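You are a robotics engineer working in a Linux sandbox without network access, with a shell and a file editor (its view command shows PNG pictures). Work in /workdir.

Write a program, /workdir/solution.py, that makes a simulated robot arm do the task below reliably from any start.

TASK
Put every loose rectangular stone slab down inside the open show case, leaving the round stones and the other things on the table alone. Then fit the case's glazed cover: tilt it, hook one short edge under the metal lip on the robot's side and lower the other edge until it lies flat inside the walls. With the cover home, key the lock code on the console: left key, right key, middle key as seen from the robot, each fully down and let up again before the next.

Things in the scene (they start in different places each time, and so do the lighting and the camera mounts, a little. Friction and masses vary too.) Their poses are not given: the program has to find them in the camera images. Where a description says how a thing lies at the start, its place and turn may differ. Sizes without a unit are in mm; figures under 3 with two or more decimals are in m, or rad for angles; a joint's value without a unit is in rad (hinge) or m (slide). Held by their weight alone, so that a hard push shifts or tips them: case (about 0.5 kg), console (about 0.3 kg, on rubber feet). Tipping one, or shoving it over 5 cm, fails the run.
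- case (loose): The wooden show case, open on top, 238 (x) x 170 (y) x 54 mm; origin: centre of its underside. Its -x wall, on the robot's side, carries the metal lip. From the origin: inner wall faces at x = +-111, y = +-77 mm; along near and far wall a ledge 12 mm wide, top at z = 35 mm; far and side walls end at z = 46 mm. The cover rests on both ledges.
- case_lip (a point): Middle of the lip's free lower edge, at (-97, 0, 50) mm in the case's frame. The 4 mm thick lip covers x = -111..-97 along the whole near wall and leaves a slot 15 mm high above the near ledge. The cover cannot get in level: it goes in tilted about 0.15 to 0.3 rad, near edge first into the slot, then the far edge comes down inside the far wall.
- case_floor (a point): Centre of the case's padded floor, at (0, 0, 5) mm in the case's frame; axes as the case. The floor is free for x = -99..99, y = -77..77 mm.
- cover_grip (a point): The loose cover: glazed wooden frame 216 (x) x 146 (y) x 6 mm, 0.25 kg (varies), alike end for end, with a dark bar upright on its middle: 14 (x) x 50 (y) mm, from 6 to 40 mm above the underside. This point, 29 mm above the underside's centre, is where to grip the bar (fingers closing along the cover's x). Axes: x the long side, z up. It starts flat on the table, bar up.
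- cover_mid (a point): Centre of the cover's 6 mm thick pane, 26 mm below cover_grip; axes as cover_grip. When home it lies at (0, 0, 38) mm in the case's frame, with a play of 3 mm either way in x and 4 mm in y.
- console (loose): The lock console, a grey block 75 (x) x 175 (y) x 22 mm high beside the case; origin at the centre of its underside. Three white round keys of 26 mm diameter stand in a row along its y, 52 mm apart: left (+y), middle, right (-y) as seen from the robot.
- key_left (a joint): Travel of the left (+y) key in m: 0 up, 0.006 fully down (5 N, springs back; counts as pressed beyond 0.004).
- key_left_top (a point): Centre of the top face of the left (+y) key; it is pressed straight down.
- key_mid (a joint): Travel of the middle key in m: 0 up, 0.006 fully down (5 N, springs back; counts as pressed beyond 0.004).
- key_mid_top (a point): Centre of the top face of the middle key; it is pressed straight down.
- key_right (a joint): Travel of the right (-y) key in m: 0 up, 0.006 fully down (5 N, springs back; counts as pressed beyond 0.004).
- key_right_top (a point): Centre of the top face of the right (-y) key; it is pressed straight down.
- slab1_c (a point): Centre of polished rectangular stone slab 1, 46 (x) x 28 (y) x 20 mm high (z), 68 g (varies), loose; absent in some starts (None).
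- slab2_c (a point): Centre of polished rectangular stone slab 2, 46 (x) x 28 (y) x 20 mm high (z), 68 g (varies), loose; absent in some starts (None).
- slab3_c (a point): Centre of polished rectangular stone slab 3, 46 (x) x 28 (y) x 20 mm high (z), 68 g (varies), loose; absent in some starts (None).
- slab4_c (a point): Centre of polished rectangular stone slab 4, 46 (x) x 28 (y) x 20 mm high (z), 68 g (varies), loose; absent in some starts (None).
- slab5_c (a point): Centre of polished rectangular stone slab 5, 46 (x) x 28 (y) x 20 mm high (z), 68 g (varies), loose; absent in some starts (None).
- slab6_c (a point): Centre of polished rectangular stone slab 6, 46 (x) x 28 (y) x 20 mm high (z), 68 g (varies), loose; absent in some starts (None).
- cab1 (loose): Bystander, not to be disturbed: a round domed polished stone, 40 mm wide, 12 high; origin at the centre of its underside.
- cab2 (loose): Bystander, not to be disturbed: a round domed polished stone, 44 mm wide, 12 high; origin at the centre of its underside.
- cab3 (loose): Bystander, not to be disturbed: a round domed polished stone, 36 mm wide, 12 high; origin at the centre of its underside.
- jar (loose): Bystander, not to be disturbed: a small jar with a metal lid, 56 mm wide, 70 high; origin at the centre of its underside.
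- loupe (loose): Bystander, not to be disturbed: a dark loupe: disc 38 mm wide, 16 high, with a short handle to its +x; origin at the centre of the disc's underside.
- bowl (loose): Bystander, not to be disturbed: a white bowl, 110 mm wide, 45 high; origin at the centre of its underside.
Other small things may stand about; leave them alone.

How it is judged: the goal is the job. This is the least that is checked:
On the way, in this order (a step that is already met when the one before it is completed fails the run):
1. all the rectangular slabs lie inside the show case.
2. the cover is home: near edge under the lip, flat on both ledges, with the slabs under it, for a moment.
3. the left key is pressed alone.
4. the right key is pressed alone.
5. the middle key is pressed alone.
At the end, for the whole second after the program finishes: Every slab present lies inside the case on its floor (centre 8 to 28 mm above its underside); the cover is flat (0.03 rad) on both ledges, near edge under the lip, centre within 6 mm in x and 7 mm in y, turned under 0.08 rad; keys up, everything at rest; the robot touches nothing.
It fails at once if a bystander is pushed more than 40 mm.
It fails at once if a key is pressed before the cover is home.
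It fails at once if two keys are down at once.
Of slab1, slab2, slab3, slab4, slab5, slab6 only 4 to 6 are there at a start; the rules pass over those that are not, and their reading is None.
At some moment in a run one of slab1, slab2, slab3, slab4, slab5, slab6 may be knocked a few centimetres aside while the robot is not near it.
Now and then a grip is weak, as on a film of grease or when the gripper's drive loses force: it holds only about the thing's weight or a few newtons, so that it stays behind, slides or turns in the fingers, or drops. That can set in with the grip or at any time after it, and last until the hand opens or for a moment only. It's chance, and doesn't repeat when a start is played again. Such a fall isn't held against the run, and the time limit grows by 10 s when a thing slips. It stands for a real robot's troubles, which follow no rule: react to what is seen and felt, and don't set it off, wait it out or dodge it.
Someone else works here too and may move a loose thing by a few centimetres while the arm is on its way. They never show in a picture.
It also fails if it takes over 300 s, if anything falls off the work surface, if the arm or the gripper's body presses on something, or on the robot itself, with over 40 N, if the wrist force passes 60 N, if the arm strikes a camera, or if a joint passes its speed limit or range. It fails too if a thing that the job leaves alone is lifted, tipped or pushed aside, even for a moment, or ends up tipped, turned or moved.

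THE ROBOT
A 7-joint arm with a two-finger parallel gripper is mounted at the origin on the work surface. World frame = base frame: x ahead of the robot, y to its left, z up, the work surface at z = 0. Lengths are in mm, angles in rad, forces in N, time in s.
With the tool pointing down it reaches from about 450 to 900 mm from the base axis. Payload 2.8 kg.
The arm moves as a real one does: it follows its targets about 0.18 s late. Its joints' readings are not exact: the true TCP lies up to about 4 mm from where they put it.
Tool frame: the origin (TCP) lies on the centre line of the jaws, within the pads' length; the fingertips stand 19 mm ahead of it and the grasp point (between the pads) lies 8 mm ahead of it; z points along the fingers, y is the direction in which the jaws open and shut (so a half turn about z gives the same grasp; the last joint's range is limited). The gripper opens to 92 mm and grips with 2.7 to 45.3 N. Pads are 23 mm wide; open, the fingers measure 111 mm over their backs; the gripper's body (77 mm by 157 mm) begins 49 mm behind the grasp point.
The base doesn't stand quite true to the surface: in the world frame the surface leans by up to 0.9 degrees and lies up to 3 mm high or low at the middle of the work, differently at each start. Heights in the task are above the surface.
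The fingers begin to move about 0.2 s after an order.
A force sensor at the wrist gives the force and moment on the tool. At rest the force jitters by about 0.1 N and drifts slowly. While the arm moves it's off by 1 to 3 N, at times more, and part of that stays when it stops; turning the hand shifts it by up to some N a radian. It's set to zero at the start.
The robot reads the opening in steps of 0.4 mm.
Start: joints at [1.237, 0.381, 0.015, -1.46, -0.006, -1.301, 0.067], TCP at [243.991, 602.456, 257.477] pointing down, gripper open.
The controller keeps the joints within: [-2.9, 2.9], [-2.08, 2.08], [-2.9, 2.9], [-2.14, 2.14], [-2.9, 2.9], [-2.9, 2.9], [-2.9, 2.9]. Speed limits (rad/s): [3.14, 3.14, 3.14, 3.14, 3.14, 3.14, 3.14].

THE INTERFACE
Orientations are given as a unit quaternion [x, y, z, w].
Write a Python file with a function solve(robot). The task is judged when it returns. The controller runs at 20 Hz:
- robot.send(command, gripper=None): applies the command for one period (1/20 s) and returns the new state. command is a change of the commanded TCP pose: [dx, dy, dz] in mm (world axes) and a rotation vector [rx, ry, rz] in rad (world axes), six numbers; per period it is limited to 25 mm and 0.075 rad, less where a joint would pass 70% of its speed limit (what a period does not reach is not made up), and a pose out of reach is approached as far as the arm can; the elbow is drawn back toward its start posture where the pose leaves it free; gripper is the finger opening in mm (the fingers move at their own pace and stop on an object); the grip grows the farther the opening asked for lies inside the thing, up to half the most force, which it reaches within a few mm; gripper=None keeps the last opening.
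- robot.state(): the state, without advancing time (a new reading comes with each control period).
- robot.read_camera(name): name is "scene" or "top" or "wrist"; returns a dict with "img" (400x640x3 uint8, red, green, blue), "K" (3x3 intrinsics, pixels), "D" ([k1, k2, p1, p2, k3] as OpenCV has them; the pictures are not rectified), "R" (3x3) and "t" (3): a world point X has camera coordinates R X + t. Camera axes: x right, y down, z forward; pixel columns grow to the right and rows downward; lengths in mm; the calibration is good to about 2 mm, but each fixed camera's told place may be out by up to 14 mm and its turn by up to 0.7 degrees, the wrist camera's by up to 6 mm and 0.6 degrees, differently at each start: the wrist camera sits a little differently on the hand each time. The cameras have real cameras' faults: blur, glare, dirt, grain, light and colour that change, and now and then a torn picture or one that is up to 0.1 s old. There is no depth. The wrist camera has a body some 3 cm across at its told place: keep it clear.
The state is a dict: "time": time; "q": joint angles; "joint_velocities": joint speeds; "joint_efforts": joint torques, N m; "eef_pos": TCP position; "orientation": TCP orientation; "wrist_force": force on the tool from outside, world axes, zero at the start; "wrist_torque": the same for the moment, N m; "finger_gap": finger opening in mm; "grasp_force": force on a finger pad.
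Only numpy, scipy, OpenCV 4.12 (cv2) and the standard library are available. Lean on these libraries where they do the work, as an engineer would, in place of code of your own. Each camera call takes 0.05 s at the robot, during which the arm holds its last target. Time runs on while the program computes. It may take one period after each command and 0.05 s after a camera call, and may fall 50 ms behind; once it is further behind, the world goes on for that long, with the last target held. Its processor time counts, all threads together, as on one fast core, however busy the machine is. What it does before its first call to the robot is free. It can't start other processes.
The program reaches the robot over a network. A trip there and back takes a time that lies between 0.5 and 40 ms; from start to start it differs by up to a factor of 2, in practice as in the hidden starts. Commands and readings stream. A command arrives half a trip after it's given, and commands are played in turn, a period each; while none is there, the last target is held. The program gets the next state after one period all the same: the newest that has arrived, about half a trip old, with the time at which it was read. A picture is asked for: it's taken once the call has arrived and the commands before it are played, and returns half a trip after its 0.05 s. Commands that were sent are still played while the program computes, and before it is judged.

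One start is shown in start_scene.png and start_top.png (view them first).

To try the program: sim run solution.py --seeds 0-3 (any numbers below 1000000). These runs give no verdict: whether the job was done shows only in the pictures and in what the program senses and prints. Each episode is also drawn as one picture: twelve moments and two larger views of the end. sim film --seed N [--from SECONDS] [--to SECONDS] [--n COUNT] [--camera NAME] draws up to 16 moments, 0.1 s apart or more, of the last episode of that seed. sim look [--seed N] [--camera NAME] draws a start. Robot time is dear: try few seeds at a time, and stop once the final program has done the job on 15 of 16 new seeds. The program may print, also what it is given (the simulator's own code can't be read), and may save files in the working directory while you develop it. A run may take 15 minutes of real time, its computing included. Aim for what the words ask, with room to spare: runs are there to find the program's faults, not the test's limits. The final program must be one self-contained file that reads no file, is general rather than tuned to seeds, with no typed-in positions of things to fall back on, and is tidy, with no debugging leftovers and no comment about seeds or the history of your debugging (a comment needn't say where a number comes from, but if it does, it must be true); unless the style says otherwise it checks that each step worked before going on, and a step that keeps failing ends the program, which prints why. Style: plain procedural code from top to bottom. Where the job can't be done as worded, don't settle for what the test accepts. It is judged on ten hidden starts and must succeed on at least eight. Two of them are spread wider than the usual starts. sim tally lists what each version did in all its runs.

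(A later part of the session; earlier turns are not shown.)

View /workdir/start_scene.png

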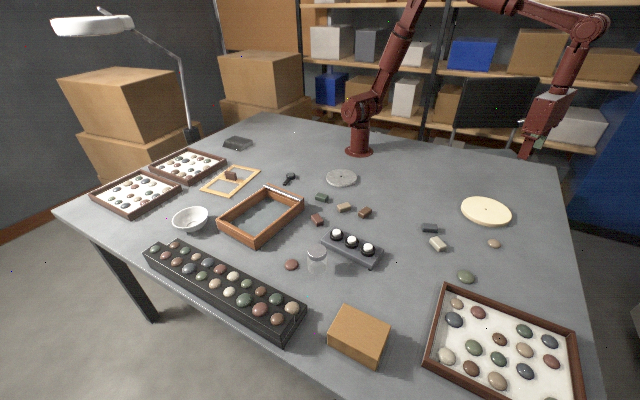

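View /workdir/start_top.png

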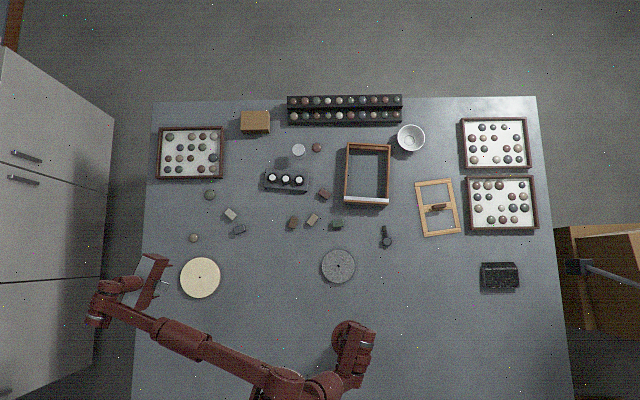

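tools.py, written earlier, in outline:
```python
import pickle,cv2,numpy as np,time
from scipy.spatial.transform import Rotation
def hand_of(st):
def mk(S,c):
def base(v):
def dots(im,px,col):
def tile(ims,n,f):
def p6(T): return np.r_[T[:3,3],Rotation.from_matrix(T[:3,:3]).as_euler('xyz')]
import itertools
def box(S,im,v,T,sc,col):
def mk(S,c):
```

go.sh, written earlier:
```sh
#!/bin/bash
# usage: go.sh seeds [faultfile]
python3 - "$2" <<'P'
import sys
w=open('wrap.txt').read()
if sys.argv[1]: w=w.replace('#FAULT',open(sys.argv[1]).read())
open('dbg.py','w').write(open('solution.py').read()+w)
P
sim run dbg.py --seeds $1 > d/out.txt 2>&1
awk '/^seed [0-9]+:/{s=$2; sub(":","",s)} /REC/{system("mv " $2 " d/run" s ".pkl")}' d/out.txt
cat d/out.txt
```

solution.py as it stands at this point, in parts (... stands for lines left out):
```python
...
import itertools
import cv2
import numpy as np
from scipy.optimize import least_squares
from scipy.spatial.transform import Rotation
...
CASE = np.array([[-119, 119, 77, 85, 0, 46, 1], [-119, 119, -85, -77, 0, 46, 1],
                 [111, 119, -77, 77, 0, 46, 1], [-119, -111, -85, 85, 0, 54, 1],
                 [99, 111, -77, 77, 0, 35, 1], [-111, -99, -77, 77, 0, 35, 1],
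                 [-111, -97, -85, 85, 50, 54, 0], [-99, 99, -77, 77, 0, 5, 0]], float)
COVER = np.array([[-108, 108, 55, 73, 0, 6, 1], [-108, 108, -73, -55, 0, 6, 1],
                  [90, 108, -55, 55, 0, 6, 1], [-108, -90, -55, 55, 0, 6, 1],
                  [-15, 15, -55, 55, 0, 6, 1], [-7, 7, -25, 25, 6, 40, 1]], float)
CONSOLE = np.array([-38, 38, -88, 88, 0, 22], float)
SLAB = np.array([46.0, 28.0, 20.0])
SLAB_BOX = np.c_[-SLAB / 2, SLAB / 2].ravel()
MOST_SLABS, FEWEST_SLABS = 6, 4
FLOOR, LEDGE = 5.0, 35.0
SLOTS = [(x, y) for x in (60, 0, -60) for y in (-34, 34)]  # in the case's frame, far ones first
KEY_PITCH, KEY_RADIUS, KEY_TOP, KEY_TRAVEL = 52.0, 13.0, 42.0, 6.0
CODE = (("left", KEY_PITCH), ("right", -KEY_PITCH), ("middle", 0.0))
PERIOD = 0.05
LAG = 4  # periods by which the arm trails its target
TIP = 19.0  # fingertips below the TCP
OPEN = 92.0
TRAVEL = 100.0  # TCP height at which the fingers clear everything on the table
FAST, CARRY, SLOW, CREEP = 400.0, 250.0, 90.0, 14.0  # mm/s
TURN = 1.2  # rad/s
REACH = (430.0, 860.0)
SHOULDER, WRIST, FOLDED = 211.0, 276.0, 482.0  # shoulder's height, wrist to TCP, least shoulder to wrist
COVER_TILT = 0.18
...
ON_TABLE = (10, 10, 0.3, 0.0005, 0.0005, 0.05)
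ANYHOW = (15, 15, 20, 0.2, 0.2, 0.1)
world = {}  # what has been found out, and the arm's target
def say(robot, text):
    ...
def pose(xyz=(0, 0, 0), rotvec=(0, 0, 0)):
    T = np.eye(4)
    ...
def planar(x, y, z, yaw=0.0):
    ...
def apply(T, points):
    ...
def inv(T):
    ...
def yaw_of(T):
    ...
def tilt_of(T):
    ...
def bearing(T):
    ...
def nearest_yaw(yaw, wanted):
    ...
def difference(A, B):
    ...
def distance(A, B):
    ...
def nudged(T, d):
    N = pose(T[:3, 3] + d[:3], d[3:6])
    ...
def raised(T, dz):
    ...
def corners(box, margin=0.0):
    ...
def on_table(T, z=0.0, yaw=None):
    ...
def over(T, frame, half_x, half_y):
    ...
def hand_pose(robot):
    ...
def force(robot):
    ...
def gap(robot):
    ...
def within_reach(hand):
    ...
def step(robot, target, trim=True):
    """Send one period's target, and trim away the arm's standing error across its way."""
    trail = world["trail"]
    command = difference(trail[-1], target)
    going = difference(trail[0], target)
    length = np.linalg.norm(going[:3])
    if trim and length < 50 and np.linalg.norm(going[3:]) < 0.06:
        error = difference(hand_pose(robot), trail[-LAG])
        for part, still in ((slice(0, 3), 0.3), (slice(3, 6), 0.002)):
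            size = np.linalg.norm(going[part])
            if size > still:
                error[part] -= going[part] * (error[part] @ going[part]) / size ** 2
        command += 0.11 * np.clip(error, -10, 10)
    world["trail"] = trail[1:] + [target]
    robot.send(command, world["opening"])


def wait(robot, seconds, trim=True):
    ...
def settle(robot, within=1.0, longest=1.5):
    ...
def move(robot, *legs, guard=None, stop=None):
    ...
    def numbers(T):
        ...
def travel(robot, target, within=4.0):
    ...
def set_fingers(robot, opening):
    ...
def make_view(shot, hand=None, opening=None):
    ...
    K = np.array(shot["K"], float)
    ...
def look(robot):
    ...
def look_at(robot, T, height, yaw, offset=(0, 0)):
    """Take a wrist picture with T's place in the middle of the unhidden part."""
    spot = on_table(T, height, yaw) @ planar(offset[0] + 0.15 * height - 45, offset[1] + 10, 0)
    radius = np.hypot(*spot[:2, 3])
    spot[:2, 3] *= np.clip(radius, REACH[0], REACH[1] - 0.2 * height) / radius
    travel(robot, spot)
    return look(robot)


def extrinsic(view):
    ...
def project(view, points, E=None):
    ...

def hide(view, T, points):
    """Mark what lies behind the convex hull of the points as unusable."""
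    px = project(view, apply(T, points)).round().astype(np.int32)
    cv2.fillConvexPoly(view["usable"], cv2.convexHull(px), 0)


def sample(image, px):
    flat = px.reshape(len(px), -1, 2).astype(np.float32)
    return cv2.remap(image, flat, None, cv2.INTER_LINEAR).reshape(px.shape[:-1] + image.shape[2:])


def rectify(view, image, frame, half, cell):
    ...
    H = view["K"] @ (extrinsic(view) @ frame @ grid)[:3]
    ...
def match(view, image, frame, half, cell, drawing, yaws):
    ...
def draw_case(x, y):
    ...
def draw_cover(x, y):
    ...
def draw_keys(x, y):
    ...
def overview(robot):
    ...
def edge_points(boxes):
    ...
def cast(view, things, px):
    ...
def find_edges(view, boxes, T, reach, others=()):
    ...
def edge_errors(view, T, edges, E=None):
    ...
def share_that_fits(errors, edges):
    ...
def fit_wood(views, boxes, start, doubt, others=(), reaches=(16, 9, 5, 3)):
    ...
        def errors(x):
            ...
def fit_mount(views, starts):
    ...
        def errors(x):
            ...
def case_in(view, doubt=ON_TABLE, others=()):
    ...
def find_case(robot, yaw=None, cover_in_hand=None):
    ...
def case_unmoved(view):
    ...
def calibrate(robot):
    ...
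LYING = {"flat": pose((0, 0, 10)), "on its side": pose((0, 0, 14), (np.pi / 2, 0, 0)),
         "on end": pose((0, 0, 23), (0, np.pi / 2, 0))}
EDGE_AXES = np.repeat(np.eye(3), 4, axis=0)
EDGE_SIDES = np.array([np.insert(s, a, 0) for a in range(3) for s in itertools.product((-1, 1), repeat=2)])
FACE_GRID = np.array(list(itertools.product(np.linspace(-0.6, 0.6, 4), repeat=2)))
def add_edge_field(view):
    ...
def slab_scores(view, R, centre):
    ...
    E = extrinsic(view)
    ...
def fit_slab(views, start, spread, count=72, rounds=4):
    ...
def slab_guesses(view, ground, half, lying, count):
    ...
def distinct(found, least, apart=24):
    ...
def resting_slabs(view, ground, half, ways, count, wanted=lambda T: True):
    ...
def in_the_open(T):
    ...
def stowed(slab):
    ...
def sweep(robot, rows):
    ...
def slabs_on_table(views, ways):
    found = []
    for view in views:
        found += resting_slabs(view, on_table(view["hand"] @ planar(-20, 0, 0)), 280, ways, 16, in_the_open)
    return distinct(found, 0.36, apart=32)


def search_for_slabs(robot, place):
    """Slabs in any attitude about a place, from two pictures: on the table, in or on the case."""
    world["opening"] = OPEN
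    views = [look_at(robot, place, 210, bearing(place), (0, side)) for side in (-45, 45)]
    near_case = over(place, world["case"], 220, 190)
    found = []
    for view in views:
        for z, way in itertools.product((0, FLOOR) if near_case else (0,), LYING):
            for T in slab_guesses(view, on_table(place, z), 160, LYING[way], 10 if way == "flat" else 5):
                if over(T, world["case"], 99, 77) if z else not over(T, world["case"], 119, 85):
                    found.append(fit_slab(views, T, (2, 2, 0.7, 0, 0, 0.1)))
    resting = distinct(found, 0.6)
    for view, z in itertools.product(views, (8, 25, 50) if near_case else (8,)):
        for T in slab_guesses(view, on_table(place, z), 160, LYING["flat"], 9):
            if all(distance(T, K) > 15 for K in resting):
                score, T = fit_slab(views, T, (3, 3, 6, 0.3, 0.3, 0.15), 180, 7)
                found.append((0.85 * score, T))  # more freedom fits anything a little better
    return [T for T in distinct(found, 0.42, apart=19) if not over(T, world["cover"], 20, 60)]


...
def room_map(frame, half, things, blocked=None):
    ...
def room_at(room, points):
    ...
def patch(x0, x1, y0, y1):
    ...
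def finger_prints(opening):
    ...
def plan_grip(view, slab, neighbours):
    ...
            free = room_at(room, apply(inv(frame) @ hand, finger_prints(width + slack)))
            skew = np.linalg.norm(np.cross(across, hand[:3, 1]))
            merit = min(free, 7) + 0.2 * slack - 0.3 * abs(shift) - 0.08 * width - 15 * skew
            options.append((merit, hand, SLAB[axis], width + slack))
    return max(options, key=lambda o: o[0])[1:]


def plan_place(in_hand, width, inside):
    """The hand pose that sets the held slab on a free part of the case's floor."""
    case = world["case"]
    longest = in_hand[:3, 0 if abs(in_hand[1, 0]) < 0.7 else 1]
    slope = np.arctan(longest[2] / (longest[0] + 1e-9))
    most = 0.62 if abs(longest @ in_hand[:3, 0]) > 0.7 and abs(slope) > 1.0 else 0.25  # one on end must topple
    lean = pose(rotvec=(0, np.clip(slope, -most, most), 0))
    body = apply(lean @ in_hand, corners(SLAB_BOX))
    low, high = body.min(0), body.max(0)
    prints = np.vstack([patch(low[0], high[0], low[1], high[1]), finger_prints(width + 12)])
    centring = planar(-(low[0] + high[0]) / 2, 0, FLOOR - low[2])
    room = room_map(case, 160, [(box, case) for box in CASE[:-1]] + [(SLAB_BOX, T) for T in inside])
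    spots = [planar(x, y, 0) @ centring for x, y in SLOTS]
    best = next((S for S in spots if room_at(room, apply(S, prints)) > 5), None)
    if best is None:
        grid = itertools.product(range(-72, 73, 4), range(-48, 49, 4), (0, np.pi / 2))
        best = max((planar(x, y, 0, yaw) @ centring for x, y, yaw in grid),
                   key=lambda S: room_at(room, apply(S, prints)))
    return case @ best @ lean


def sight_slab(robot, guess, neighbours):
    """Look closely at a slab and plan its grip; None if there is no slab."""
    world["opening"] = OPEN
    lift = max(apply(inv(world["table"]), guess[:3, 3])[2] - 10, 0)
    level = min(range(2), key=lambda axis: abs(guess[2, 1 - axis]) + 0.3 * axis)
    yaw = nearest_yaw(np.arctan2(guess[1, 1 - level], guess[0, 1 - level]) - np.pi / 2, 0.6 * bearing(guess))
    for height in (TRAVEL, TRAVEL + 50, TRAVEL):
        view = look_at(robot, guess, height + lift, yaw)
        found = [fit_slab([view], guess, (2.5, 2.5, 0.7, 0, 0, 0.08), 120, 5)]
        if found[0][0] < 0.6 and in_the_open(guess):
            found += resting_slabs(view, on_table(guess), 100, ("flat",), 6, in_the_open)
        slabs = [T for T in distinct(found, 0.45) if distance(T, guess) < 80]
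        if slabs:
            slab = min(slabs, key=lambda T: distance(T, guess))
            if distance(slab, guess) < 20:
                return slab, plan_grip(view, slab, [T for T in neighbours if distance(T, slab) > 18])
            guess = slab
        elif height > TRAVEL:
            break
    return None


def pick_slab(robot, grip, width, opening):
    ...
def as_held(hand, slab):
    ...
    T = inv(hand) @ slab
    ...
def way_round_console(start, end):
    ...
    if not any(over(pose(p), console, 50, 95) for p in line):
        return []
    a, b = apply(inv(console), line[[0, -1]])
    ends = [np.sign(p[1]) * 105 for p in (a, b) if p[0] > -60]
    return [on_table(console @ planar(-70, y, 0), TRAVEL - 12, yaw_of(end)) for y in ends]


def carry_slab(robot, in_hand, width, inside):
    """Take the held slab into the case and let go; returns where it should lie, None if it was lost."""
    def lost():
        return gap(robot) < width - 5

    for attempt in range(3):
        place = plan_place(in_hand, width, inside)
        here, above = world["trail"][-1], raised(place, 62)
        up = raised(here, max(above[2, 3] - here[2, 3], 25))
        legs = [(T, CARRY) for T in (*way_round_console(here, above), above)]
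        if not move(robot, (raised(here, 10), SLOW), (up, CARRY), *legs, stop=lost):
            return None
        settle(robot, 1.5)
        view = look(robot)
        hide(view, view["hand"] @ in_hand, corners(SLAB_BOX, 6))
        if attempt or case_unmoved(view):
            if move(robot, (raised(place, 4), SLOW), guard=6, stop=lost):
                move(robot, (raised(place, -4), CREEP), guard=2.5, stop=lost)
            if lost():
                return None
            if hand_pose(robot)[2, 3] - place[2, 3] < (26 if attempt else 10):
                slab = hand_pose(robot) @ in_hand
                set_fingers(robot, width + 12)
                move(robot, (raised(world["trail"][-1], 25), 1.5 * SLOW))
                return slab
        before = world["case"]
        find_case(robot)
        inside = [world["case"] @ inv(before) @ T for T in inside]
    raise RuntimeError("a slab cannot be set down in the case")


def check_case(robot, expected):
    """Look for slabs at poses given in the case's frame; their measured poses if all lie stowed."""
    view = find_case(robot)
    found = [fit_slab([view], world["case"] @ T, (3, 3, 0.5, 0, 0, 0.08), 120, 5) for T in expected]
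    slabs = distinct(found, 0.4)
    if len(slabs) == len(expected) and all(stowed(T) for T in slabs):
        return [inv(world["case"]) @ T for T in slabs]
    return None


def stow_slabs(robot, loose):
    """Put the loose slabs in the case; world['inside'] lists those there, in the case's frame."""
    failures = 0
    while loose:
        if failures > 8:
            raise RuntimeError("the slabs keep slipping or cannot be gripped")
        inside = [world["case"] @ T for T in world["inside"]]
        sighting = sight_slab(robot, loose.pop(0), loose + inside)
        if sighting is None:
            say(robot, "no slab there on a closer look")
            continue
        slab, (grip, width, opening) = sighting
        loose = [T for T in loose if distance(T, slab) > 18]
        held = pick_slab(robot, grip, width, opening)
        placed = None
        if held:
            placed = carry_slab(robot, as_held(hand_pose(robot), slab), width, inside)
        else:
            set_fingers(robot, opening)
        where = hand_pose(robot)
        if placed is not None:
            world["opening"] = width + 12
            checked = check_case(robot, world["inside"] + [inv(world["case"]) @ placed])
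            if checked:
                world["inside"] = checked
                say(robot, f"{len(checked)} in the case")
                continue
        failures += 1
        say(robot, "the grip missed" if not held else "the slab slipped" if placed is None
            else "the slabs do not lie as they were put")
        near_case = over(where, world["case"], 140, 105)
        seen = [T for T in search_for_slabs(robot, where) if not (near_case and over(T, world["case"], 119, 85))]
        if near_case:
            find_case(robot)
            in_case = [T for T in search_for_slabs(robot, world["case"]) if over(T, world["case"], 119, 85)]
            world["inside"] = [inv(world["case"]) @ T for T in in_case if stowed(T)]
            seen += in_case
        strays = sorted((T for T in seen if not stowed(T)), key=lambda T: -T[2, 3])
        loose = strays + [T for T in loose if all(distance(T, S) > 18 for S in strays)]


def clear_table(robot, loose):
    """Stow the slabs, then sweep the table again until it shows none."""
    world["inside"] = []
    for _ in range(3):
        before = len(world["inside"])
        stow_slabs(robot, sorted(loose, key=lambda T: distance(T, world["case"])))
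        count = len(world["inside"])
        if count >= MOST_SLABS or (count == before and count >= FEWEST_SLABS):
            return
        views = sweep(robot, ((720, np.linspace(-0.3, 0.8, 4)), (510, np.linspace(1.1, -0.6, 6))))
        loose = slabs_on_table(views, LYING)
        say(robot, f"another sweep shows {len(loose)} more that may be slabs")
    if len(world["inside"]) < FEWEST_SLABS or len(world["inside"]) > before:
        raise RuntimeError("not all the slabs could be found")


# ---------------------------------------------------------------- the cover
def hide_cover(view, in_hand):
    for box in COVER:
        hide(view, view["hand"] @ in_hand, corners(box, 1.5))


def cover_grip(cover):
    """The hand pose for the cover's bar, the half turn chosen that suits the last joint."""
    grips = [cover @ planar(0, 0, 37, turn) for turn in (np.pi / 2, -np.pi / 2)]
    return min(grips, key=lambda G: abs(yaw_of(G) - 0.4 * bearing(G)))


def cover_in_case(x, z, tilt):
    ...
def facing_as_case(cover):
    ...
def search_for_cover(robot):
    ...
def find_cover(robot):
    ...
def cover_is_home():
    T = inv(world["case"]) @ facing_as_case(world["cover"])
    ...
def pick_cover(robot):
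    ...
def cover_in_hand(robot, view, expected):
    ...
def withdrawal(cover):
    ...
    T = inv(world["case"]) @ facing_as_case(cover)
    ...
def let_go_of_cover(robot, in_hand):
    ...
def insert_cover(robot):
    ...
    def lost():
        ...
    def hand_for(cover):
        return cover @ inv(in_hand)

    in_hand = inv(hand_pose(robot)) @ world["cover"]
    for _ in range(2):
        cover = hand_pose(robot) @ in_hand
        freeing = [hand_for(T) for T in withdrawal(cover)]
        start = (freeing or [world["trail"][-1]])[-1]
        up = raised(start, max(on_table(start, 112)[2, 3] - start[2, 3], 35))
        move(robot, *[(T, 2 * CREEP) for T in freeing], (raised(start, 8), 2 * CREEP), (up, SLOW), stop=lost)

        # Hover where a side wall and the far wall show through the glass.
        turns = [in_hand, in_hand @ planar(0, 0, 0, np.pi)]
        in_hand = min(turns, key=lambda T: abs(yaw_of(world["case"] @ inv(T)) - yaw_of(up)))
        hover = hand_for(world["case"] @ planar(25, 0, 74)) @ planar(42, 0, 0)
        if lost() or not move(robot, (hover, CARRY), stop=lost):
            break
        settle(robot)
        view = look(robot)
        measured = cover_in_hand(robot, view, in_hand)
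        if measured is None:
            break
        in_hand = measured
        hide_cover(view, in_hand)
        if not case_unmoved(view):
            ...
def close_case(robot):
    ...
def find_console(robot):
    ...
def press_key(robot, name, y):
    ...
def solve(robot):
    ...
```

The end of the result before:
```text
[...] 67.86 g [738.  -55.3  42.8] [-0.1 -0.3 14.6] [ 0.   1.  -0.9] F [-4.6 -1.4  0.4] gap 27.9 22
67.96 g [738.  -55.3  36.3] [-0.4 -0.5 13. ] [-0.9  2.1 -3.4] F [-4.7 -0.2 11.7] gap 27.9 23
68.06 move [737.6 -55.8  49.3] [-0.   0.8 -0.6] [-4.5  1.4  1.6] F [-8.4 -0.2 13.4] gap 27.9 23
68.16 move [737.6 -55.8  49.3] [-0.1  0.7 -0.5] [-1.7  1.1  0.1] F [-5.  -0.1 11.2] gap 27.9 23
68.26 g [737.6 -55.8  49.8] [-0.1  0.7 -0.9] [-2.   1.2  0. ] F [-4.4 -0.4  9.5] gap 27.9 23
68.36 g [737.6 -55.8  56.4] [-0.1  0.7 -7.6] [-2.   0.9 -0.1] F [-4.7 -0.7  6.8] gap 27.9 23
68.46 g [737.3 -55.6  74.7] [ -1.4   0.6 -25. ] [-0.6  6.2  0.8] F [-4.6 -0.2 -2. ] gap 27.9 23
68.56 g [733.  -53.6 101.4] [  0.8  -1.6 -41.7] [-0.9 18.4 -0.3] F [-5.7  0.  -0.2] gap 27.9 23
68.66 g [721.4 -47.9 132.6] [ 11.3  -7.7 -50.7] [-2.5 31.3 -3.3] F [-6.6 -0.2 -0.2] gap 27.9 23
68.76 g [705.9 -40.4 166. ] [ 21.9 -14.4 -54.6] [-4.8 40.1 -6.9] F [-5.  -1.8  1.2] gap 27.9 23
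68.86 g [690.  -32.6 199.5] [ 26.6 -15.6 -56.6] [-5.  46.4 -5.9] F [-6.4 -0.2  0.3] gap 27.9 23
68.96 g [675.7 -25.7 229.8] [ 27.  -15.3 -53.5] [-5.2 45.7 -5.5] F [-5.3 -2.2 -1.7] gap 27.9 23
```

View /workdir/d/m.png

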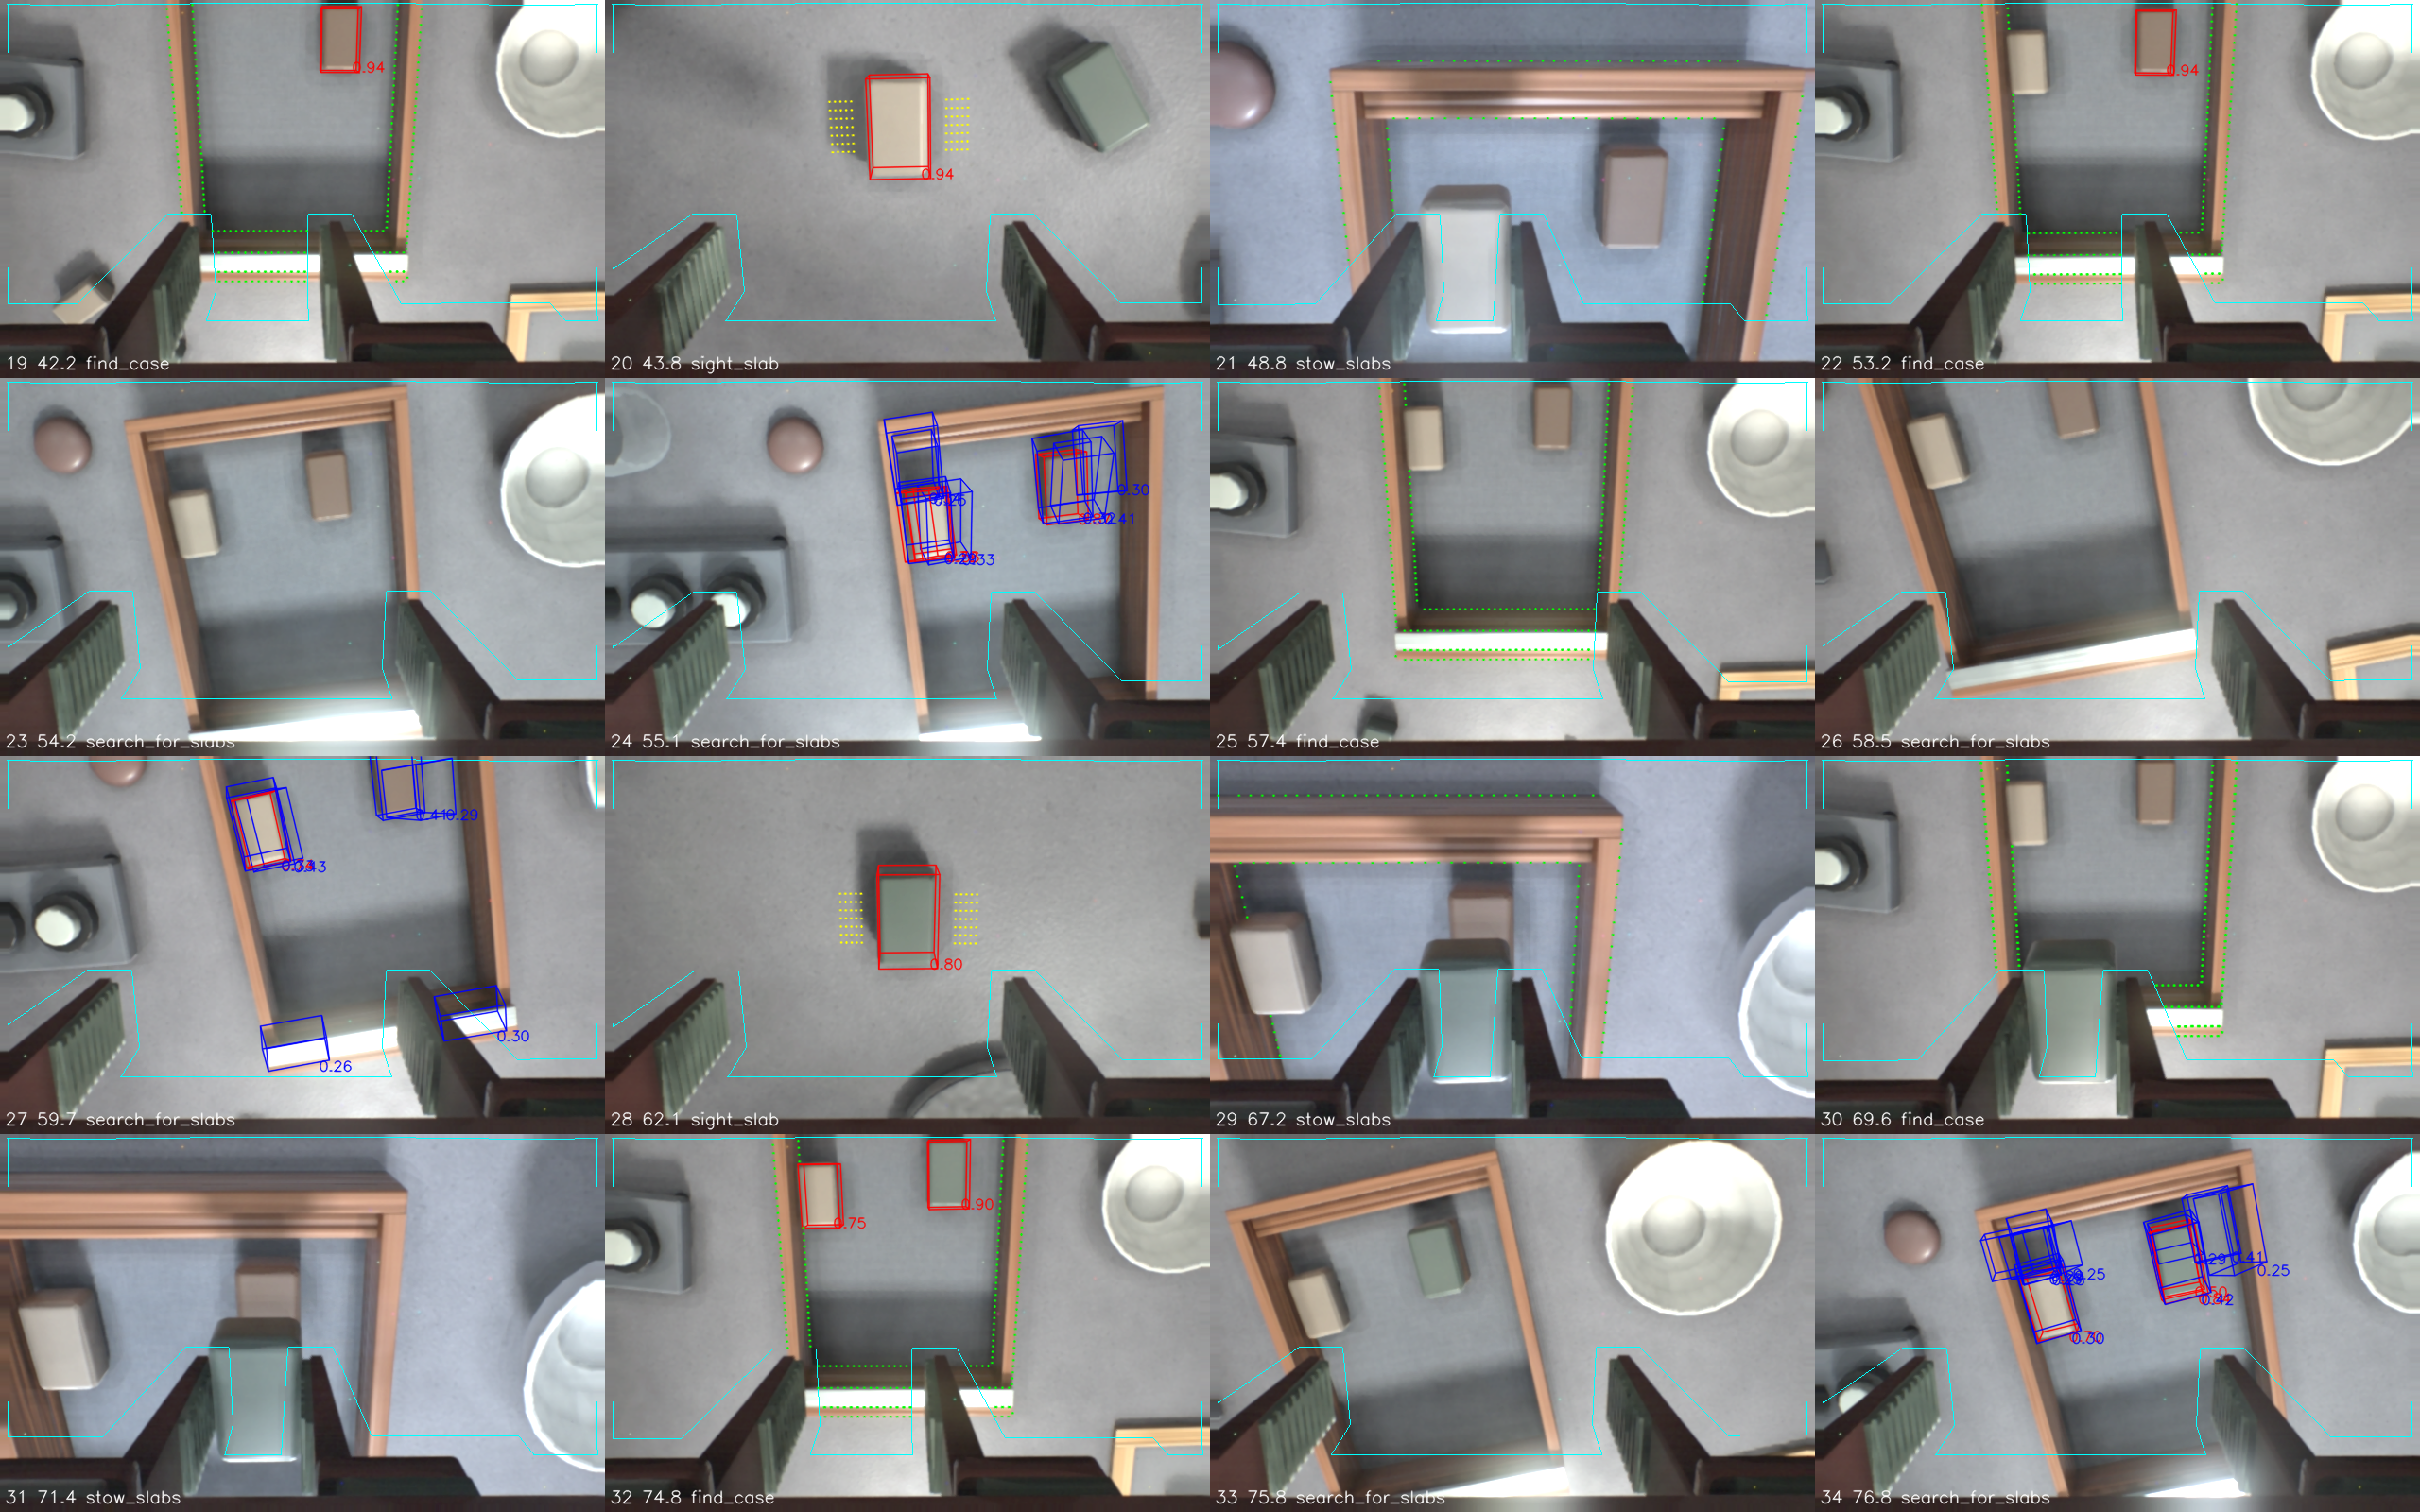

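```bash
cd /workdir; cat > ed.py <<'E'
s=open('solution.py').read()
def rep(a,b):
    global s
    assert s.count(a)==1,(s.count(a),a)
    s=s.replace(a,b)
def func(name,new):
    global s
    i=s.index('\ndef '+name+'(')+1; j=s.index('\n\n\n',i) if '\n\n\n' in s[i:] else len(s)-1
    s=s[:i]+new.strip('\n')+s[j:]
def save(): open('solution.py','w').write(s)
E
python3 - <<'E'
from ed import *
rep("command += 0.11 * np.clip(error, -10, 10)","command += 0.07 * np.clip(error, -3, 3)")
rep("planar(offset[0] + 0.15 * height - 45, offset[1] + 10, 0)","planar(offset[0] + 0.28 * height - 42, offset[1] + 10, 0)")
rep("with T's place in the middle of the unhidden part","from a height, with T's place in the middle")
func('find_case','''
def find_case(robot, yaw=None, held=()):
    """Look at the whole case, past any (box, pose in the hand) held, and note its pose; returns the picture."""
    for height in (250, 320, 280):
        view = look_at(robot, world["case"], height, yaw_of(world["case"]) if yaw is None else yaw)
        hide_held(view, held)
        share, T = case_in(view)
        if share > 0.65:
            world["case"] = T
            return view
    raise RuntimeError("the case is not to be seen where it stood")
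''')
rep('''def sample(image, px):''','''def hide_held(view, held):
    for box, in_hand in held:
        hide(view, view["hand"] @ in_hand, corners(box, 2))


def sample(image, px):''')
rep('''def hide_cover(view, in_hand):
    for box in COVER:
        hide(view, view["hand"] @ in_hand, corners(box, 1.5))


''','')
rep('''        hide_cover(view, in_hand)
        if not case_unmoved(view):
            find_case(robot, yaw_of(hover), in_hand)''','''        held = [(box, in_hand) for box in COVER]
        hide_held(view, held)
        if not case_unmoved(view):
            find_case(robot, yaw_of(hover), held)''')
func('carry_slab','''
def carry_slab(robot, in_hand, width, taken):
    """Take the held slab into the case, avoiding the taken poses, and let go; False if it was lost."""
    def lost():
        return gap(robot) < width - 5

    held, blocked = [(1.15 * SLAB_BOX, in_hand)], 0
    for _ in range(5):
        place = plan_place(in_hand, width, taken)
        here, above = world["trail"][-1], raised(place, 62)
        rise = max(above[2, 3] - here[2, 3], 25 if here[2, 3] < above[2, 3] else 0)
        lift = [(raised(here, 10), SLOW), (raised(here, rise), CARRY)] if rise else []
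        if not move(robot, *lift, *[(T, CARRY) for T in (*way_round_console(here, above), above)], stop=lost):
            return False
        settle(robot, 1.5)
        view = look(robot)
        hide_held(view, held)
        if not case_unmoved(view):
            before = world["case"]
            find_case(robot, held=held)
            place = world["case"] @ inv(before) @ place
            move(robot, (raised(place, 62), CARRY), stop=lost)
            settle(robot, 1.5)
        if not lost() and move(robot, (raised(place, 4), SLOW), guard=6, stop=lost):
            move(robot, (raised(place, -4), CREEP), guard=2.5, stop=lost)
        if lost():
            return False
        # Stopping early at a second place too means that the slab hangs low, not that both are taken.
        if hand_pose(robot)[2, 3] - place[2, 3] < (26 if blocked else 10):
            set_fingers(robot, width + 12)
            move(robot, (raised(world["trail"][-1], 60), CARRY))
            return True
        blocked += 1
        taken = taken + [inv(world["case"]) @ place @ in_hand]
    raise RuntimeError("a slab cannot be set down in the case")
''')
rep('''def plan_place(in_hand, width, inside):
    """The hand pose that sets the held slab on a free part of the case's floor."""''','''def plan_place(in_hand, width, taken):
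    """The hand pose that sets the held slab on the case's floor, clear of slab poses in the case's frame."""''')
rep("[(SLAB_BOX, T) for T in inside])","[(SLAB_BOX, case @ T) for T in taken])")
func('check_case','''
def slabs_in_case(robot):
    """Poses, in the case's frame, of the slabs seen lying on its floor."""
    world["opening"] = OPEN
    view = find_case(robot)
    case = world["case"]
    found = resting_slabs(view, raised(case, FLOOR), 130, ("flat",), 16, lambda T: over(T, case, 90, 68))
    return [inv(case) @ T for T in distinct(found, 0.5)]


def take_stock(robot, place):
    """After a mishap at a place: note the slabs that lie stowed, and return those that do not, top ones first."""
    strays = []
    if not over(place, world["case"], 85, 55):
        strays = [T for T in search_for_slabs(robot, place, (-35, 35)) if not over(T, world["case"], 119, 85)]
    if over(place, world["case"], 190, 155):
        world["opening"] = OPEN
        find_case(robot)
        seen = search_for_slabs(robot, world["case"], (-45, 45), 250)
        world["inside"] = [inv(world["case"]) @ T for T in seen if stowed(T)]
        strays += [T for T in seen if not stowed(T) and all(distance(T, S) > 18 for S in strays)]
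    return sorted(strays, key=lambda T: -T[2, 3])
''')
func('stow_slabs','''
def stow_slabs(robot, loose):
    """Put the loose slabs in the case; world['inside'] lists those there, in the case's frame."""
    while loose:
        if world["mishaps"] > 8:
            raise RuntimeError("the slabs keep slipping or cannot be gripped")
        sighting = sight_slab(robot, loose.pop(0), loose + [world["case"] @ T for T in world["inside"]])
        if sighting is None:
            say(robot, "no slab there on a closer look")
            continue
        slab, (grip, width, opening) = sighting
        loose = [T for T in loose if distance(T, slab) > 18]
        taken = world["inside"] + [inv(world["case"]) @ slab]
        if not pick_slab(robot, grip, width, opening):
            trouble, place = "the grip missed", slab
            set_fingers(robot, opening)
        elif not carry_slab(robot, as_held(hand_pose(robot), slab), width, taken):
            trouble, place = "the slab slipped", hand_pose(robot)
            world["dropped"] = True
        else:
            inside = slabs_in_case(robot)
            if len(inside) > len(world["inside"]):
                world["inside"] = inside
                say(robot, f"{len(inside)} in the case")
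                continue
            trouble, place = "not all the slabs in the case lie flat", world["case"]
        say(robot, trouble)
        world["mishaps"] += 1
        strays = take_stock(robot, place)
        loose = strays + [T for T in loose if all(distance(T, S) > 18 for S in strays)]
''')
rep('''    world["inside"] = []
''','''    world.update(inside=[], mishaps=0, dropped=False)
''')
rep("loose = slabs_on_table(views, LYING)","loose = slabs_on_table(views, LYING if world[\"dropped\"] else (\"flat\",))")
rep('''def search_for_slabs(robot, place):''','''def search_for_slabs(robot, place, sides, height=210):''')
rep("look_at(robot, place, 210, bearing(place), (0, side)) for side in (-45, 45)","look_at(robot, place, height, bearing(place), (0, side)) for side in sides")
rep("distinct(found, 0.45) if distance(T, guess) < 80","distinct(found, 0.52) if distance(T, guess) < 80")
save()
E
python3 - <<'E'
s=open('/workdir/wrap.txt').read()
s=s.replace("        g=_fault(s.r,g)\n","        g=_fault(s.r,g)\n        if s.r.state()['time']>_CAP: raise KeyError('time cap')\n").replace("_calls=[]","_calls=[];_CAP=215")
s=s.replace("_sys._getframe(3).f_code.co_name))","'/'.join(_sys._getframe(i).f_code.co_name for i in (4,3,2))))")
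open('/workdir/wrap.txt','w').write(s)
E
cat > t7.py <<'E'
import solution as S,sys
from solution import *
from tools import *
rec,log,calls=load(sys.argv[1]); a=int(sys.argv[2])
V=[mk(S,rec[a]),mk(S,rec[a+1])]; it=iter(V)
S.look_at=lambda *a,**k: next(it)
_d=S.distinct
def d(f,l,apart=24):
    k=_d(f,.3,apart); print([(round(s,2),p6(inv(world['case'])@T).round(1)) for s,T in f if any(T is K for K in k)]); return _d(f,l,apart)
S.distinct=d
t=time.process_time()
for T in search_for_slabs(None,world['case'],(0,0)): print(stowed(T),p6(inv(world['case'])@T))
print(time.process_time()-t)
E
python3 t7.py 1 33;python3 t7.py 1 23; time ./go.sh 0-3
```

```text
[(np.float64(0.7), array([43.9, 60.5, 13.5, -0. ,  0. ,  0. ])), (np.float64(0.51), array([ 57.3, -33.3,  15.5,   0. ,  -0. ,  -0. ])), (np.float64(0.36), array([ 75.3, -61.4,  14. ,  -0. ,  -0. ,   0. ]))]
[(np.float64(0.7), array([43.9, 60.5, 13.5, -0. ,  0. ,  0. ])), (np.float64(0.36), array([ 75.3, -61.4,  14. ,  -0. ,  -0. ,   0. ])), (np.float64(0.71), array([ 57.5, -31.6,  29.2,   0.1,   0.1,   0. ])), (np.float64(0.35), array([ 68.8, -29.1,  68.7,  -0. ,  -0.3,   0.1]))]
False [ 57.485 -31.571  29.153   0.109   0.118   0.018]
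True [43.928 60.465 13.543 -0.     0.     0.034]
5.257033203000001
[(np.float64(0.87), array([ 59.5, -33.2,  14.7,   0. ,  -0. ,   0. ])), (np.float64(0.72), array([43.8, 59.9, 13.2, -0. , -0. ,  0. ]))]
[(np.float64(0.87), array([ 59.5, -33.2,  14.7,   0. ,  -0. ,   0. ])), (np.float64(0.72), array([43.8, 59.9, 13.2, -0. , -0. ,  0. ])), (np.float64(0.35), array([ 64.8, -32.4,  48.8,   0. ,   0.2,   0. ])), (np.float64(0.51), array([49.2, 62.9, 33.7,  0.8,  0.1, -0. ]))]
True [ 59.515 -33.163  14.689   0.     -0.      0.001]
True [43.808 59.923 13.234 -0.    -0.     0.014]
False [49.168 62.944 33.664  0.829  0.132 -0.004]
4.007732691
seed 0: ran (216.47 s, 2.41 s of it while the program computed)
  peaks (forces smoothed over 0.04 s; joint_speed as a share of its limit): {'wrist_N': 9.01, 'joint_speed': 0.41}; upsets: ['slab2 knocked at 52.8 s']
  printed:
      25.6 s  wrist camera calibrated, 5.1 mm from its told place
      30.2 s  7 things look like slabs
      41.3 s  1 in the case
      43.7 s  no slab there on a closer look
      54.7 s  2 in the case
      66.3 s  3 in the case
      78.1 s  4 in the case
      89.7 s  5 in the case
     102.7 s  6 in the case
     142.4 s  the cover caught on something
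     194.1 s  the cover caught on something
    Traceback (most recent call last):
      File "/workdir/dbg.py", line 1203, in solve
        try: _solve(_R(robot))
             ~~~~~~^^^^^^^^^^^
      File "/workdir/dbg.py", line 1163, in solve
        close_case(robot)
        ~~~~~~~~~~^^^^^^^
      File "/workdir/dbg.py", line 1109, in close_case
        insert_cover(robot)
        ~~~~~~~~~~~~^^^^^^^
      File "/workdir/dbg.py", line 1063, in insert_cover
        move(robot, *[(T, 2 * CREEP) for T in freeing], (raised(start, 8), 2 * CREEP), (up, SLOW), stop=lost)
        ~~~~^^^^^^^^^^^^^^^^^^^^^^^^^^^^^^^^^^^^^^^^^^^^^^^^^^^^^^^^^^^^^^^^^^^^^^^^^^^^^^^^^^^^^^^^^^^^^^^^^
      File "/workdir/dbg.py", line 1177, in g
        r=f(*a,**k)
      File "/workdir/dbg.py", line 203, in move
        step(robot, within_reach(pose(p[:3], Rotation.from_euler("xyz", p[3:]).as_rotvec())))
        ~~~~^^^^^^^^^^^^^^^^^^^^^^^^^^^^^^^^^^^^^^^^^^^^^^^^^^^^^^^^^^^^^^^^^^^^^^^^^^^^^^^^^
      File "/workdir/dbg.py", line 165, in step
        robot.send(command, world["opening"])
        ~~~~~~~~~~^^^^^^^^^^^^^^^^^^^^^^^^^^^
      File "/workdir/dbg.py", line 1195, in send
        if s.r.state()['time']>_CAP: raise KeyError('time cap')
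                                     ^^^^^^^^^^^^^^^^^^^^^^^^^^
    KeyError: 'time cap'
    
    REC d/r_20583813.pkl 58 pics, real 981
seed 1: ran (150.2 s, 3.74 s of it while the program computed)
  peaks (forces smoothed over 0.04 s; joint_speed as a share of its limit): {'wrist_N': 12.84, 'joint_speed': 0.5}; upsets: ['slab3 knocked at 44.2 s']
  printed:
      26.2 s  wrist camera calibrated, 4.9 mm from its told place
      31.2 s  6 things look like slabs
      34.3 s  no slab there on a closer look
      45.0 s  1 in the case
      57.2 s  2 in the case
      68.4 s  3 in the case
      80.4 s  4 in the case
      93.0 s  not all the slabs in the case lie flat
     111.0 s  another sweep shows 0 more that may be slabs
     132.1 s  the cover is home
     138.6 s  left key pressed
     143.2 s  right key pressed
     147.9 s  middle key pressed
     147.9 s  done
    REC d/r_20296817.pkl 56 pics, real 695
seed 2: ran (216.53 s, 4.58 s of it while the program computed)
  peaks (forces smoothed over 0.04 s; joint_speed as a share of its limit): {'wrist_N': 8.08, 'joint_speed': 0.54}; upsets: ['case was moved 19 mm at 17.7 s', 'slab6 knocked at 58.8 s']
  printed:
      34.0 s  wrist camera calibrated, 5.5 mm from its told place
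      38.7 s  6 things look like slabs
      50.0 s  1 in the case
      54.7 s  the grip missed
      69.7 s  2 in the case
      81.0 s  3 in the case
      93.0 s  4 in the case
     106.4 s  5 in the case
     119.7 s  another sweep shows 1 more that may be slabs
     124.3 s  the grip missed
    Traceback (most recent call last):
      File "/workdir/dbg.py", line 1203, in solve
        try: _solve(_R(robot))
             ~~~~~~^^^^^^^^^^^
      File "/workdir/dbg.py", line 1163, in solve
        close_case(robot)
        ~~~~~~~~~~^^^^^^^
      File "/workdir/dbg.py", line 1108, in close_case
        if pick_cover(robot):
           ~~~~~~~~~~^^^^^^^
      File "/workdir/dbg.py", line 1012, in pick_cover
        settle(robot, 0.5)
        ~~~~~~^^^^^^^^^^^^
      File "/workdir/dbg.py", line 178, in settle
        wait(robot, PERIOD)
        ~~~~^^^^^^^^^^^^^^^
      File "/workdir/dbg.py", line 170, in wait
        step(robot, world["trail"][-1], trim)
        ~~~~^^^^^^^^^^^^^^^^^^^^^^^^^^^^^^^^^
      File "/workdir/dbg.py", line 165, in step
        robot.send(command, world["opening"])
        ~~~~~~~~~~^^^^^^^^^^^^^^^^^^^^^^^^^^^
      File "/workdir/dbg.py", line 1195, in send
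        if s.r.state()['time']>_CAP: raise KeyError('time cap')
                                     ^^^^^^^^^^^^^^^^^^^^^^^^^^
    KeyError: 'time cap'
    
    REC d/r_20574950.pkl 71 pics, real 973
seed 3: ran (161.56 s, 20.23 s of it while the program computed)
  peaks (forces smoothed over 0.04 s; joint_speed as a share of its limit): {'wrist_N': 6.89, 'joint_speed': 0.48}; upsets: ['slab1 was moved 25 mm at 3.4 s', 'slab6 knocked at 36.8 s']
  printed:
      26.7 s  wrist camera calibrated, 1.9 mm from its told place
      32.1 s  5 things look like slabs
      37.3 s  the grip missed
      52.2 s  the grip missed
      66.9 s  the grip missed
      80.5 s  the grip missed
      95.3 s  the grip missed
     110.1 s  the grip missed
     124.1 s  the grip missed
     138.1 s  the grip missed
     152.0 s  the grip missed
     159.2 s  giving up: the slabs keep slipping or cannot be gripped
    REC d/r_20366957.pkl 75 pics, real 765
seed 0 drawn, picture: /workdir/pics/film_13_0.png
seed 1 drawn, picture: /workdir/pics/film_13_1.png
seed 2 drawn, picture: /workdir/pics/film_13_2.png
seed 3 drawn, picture: /workdir/pics/film_13_3.png
4 run

real	16m44.824s
user	0m0.132s
sys	0m0.091s
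```

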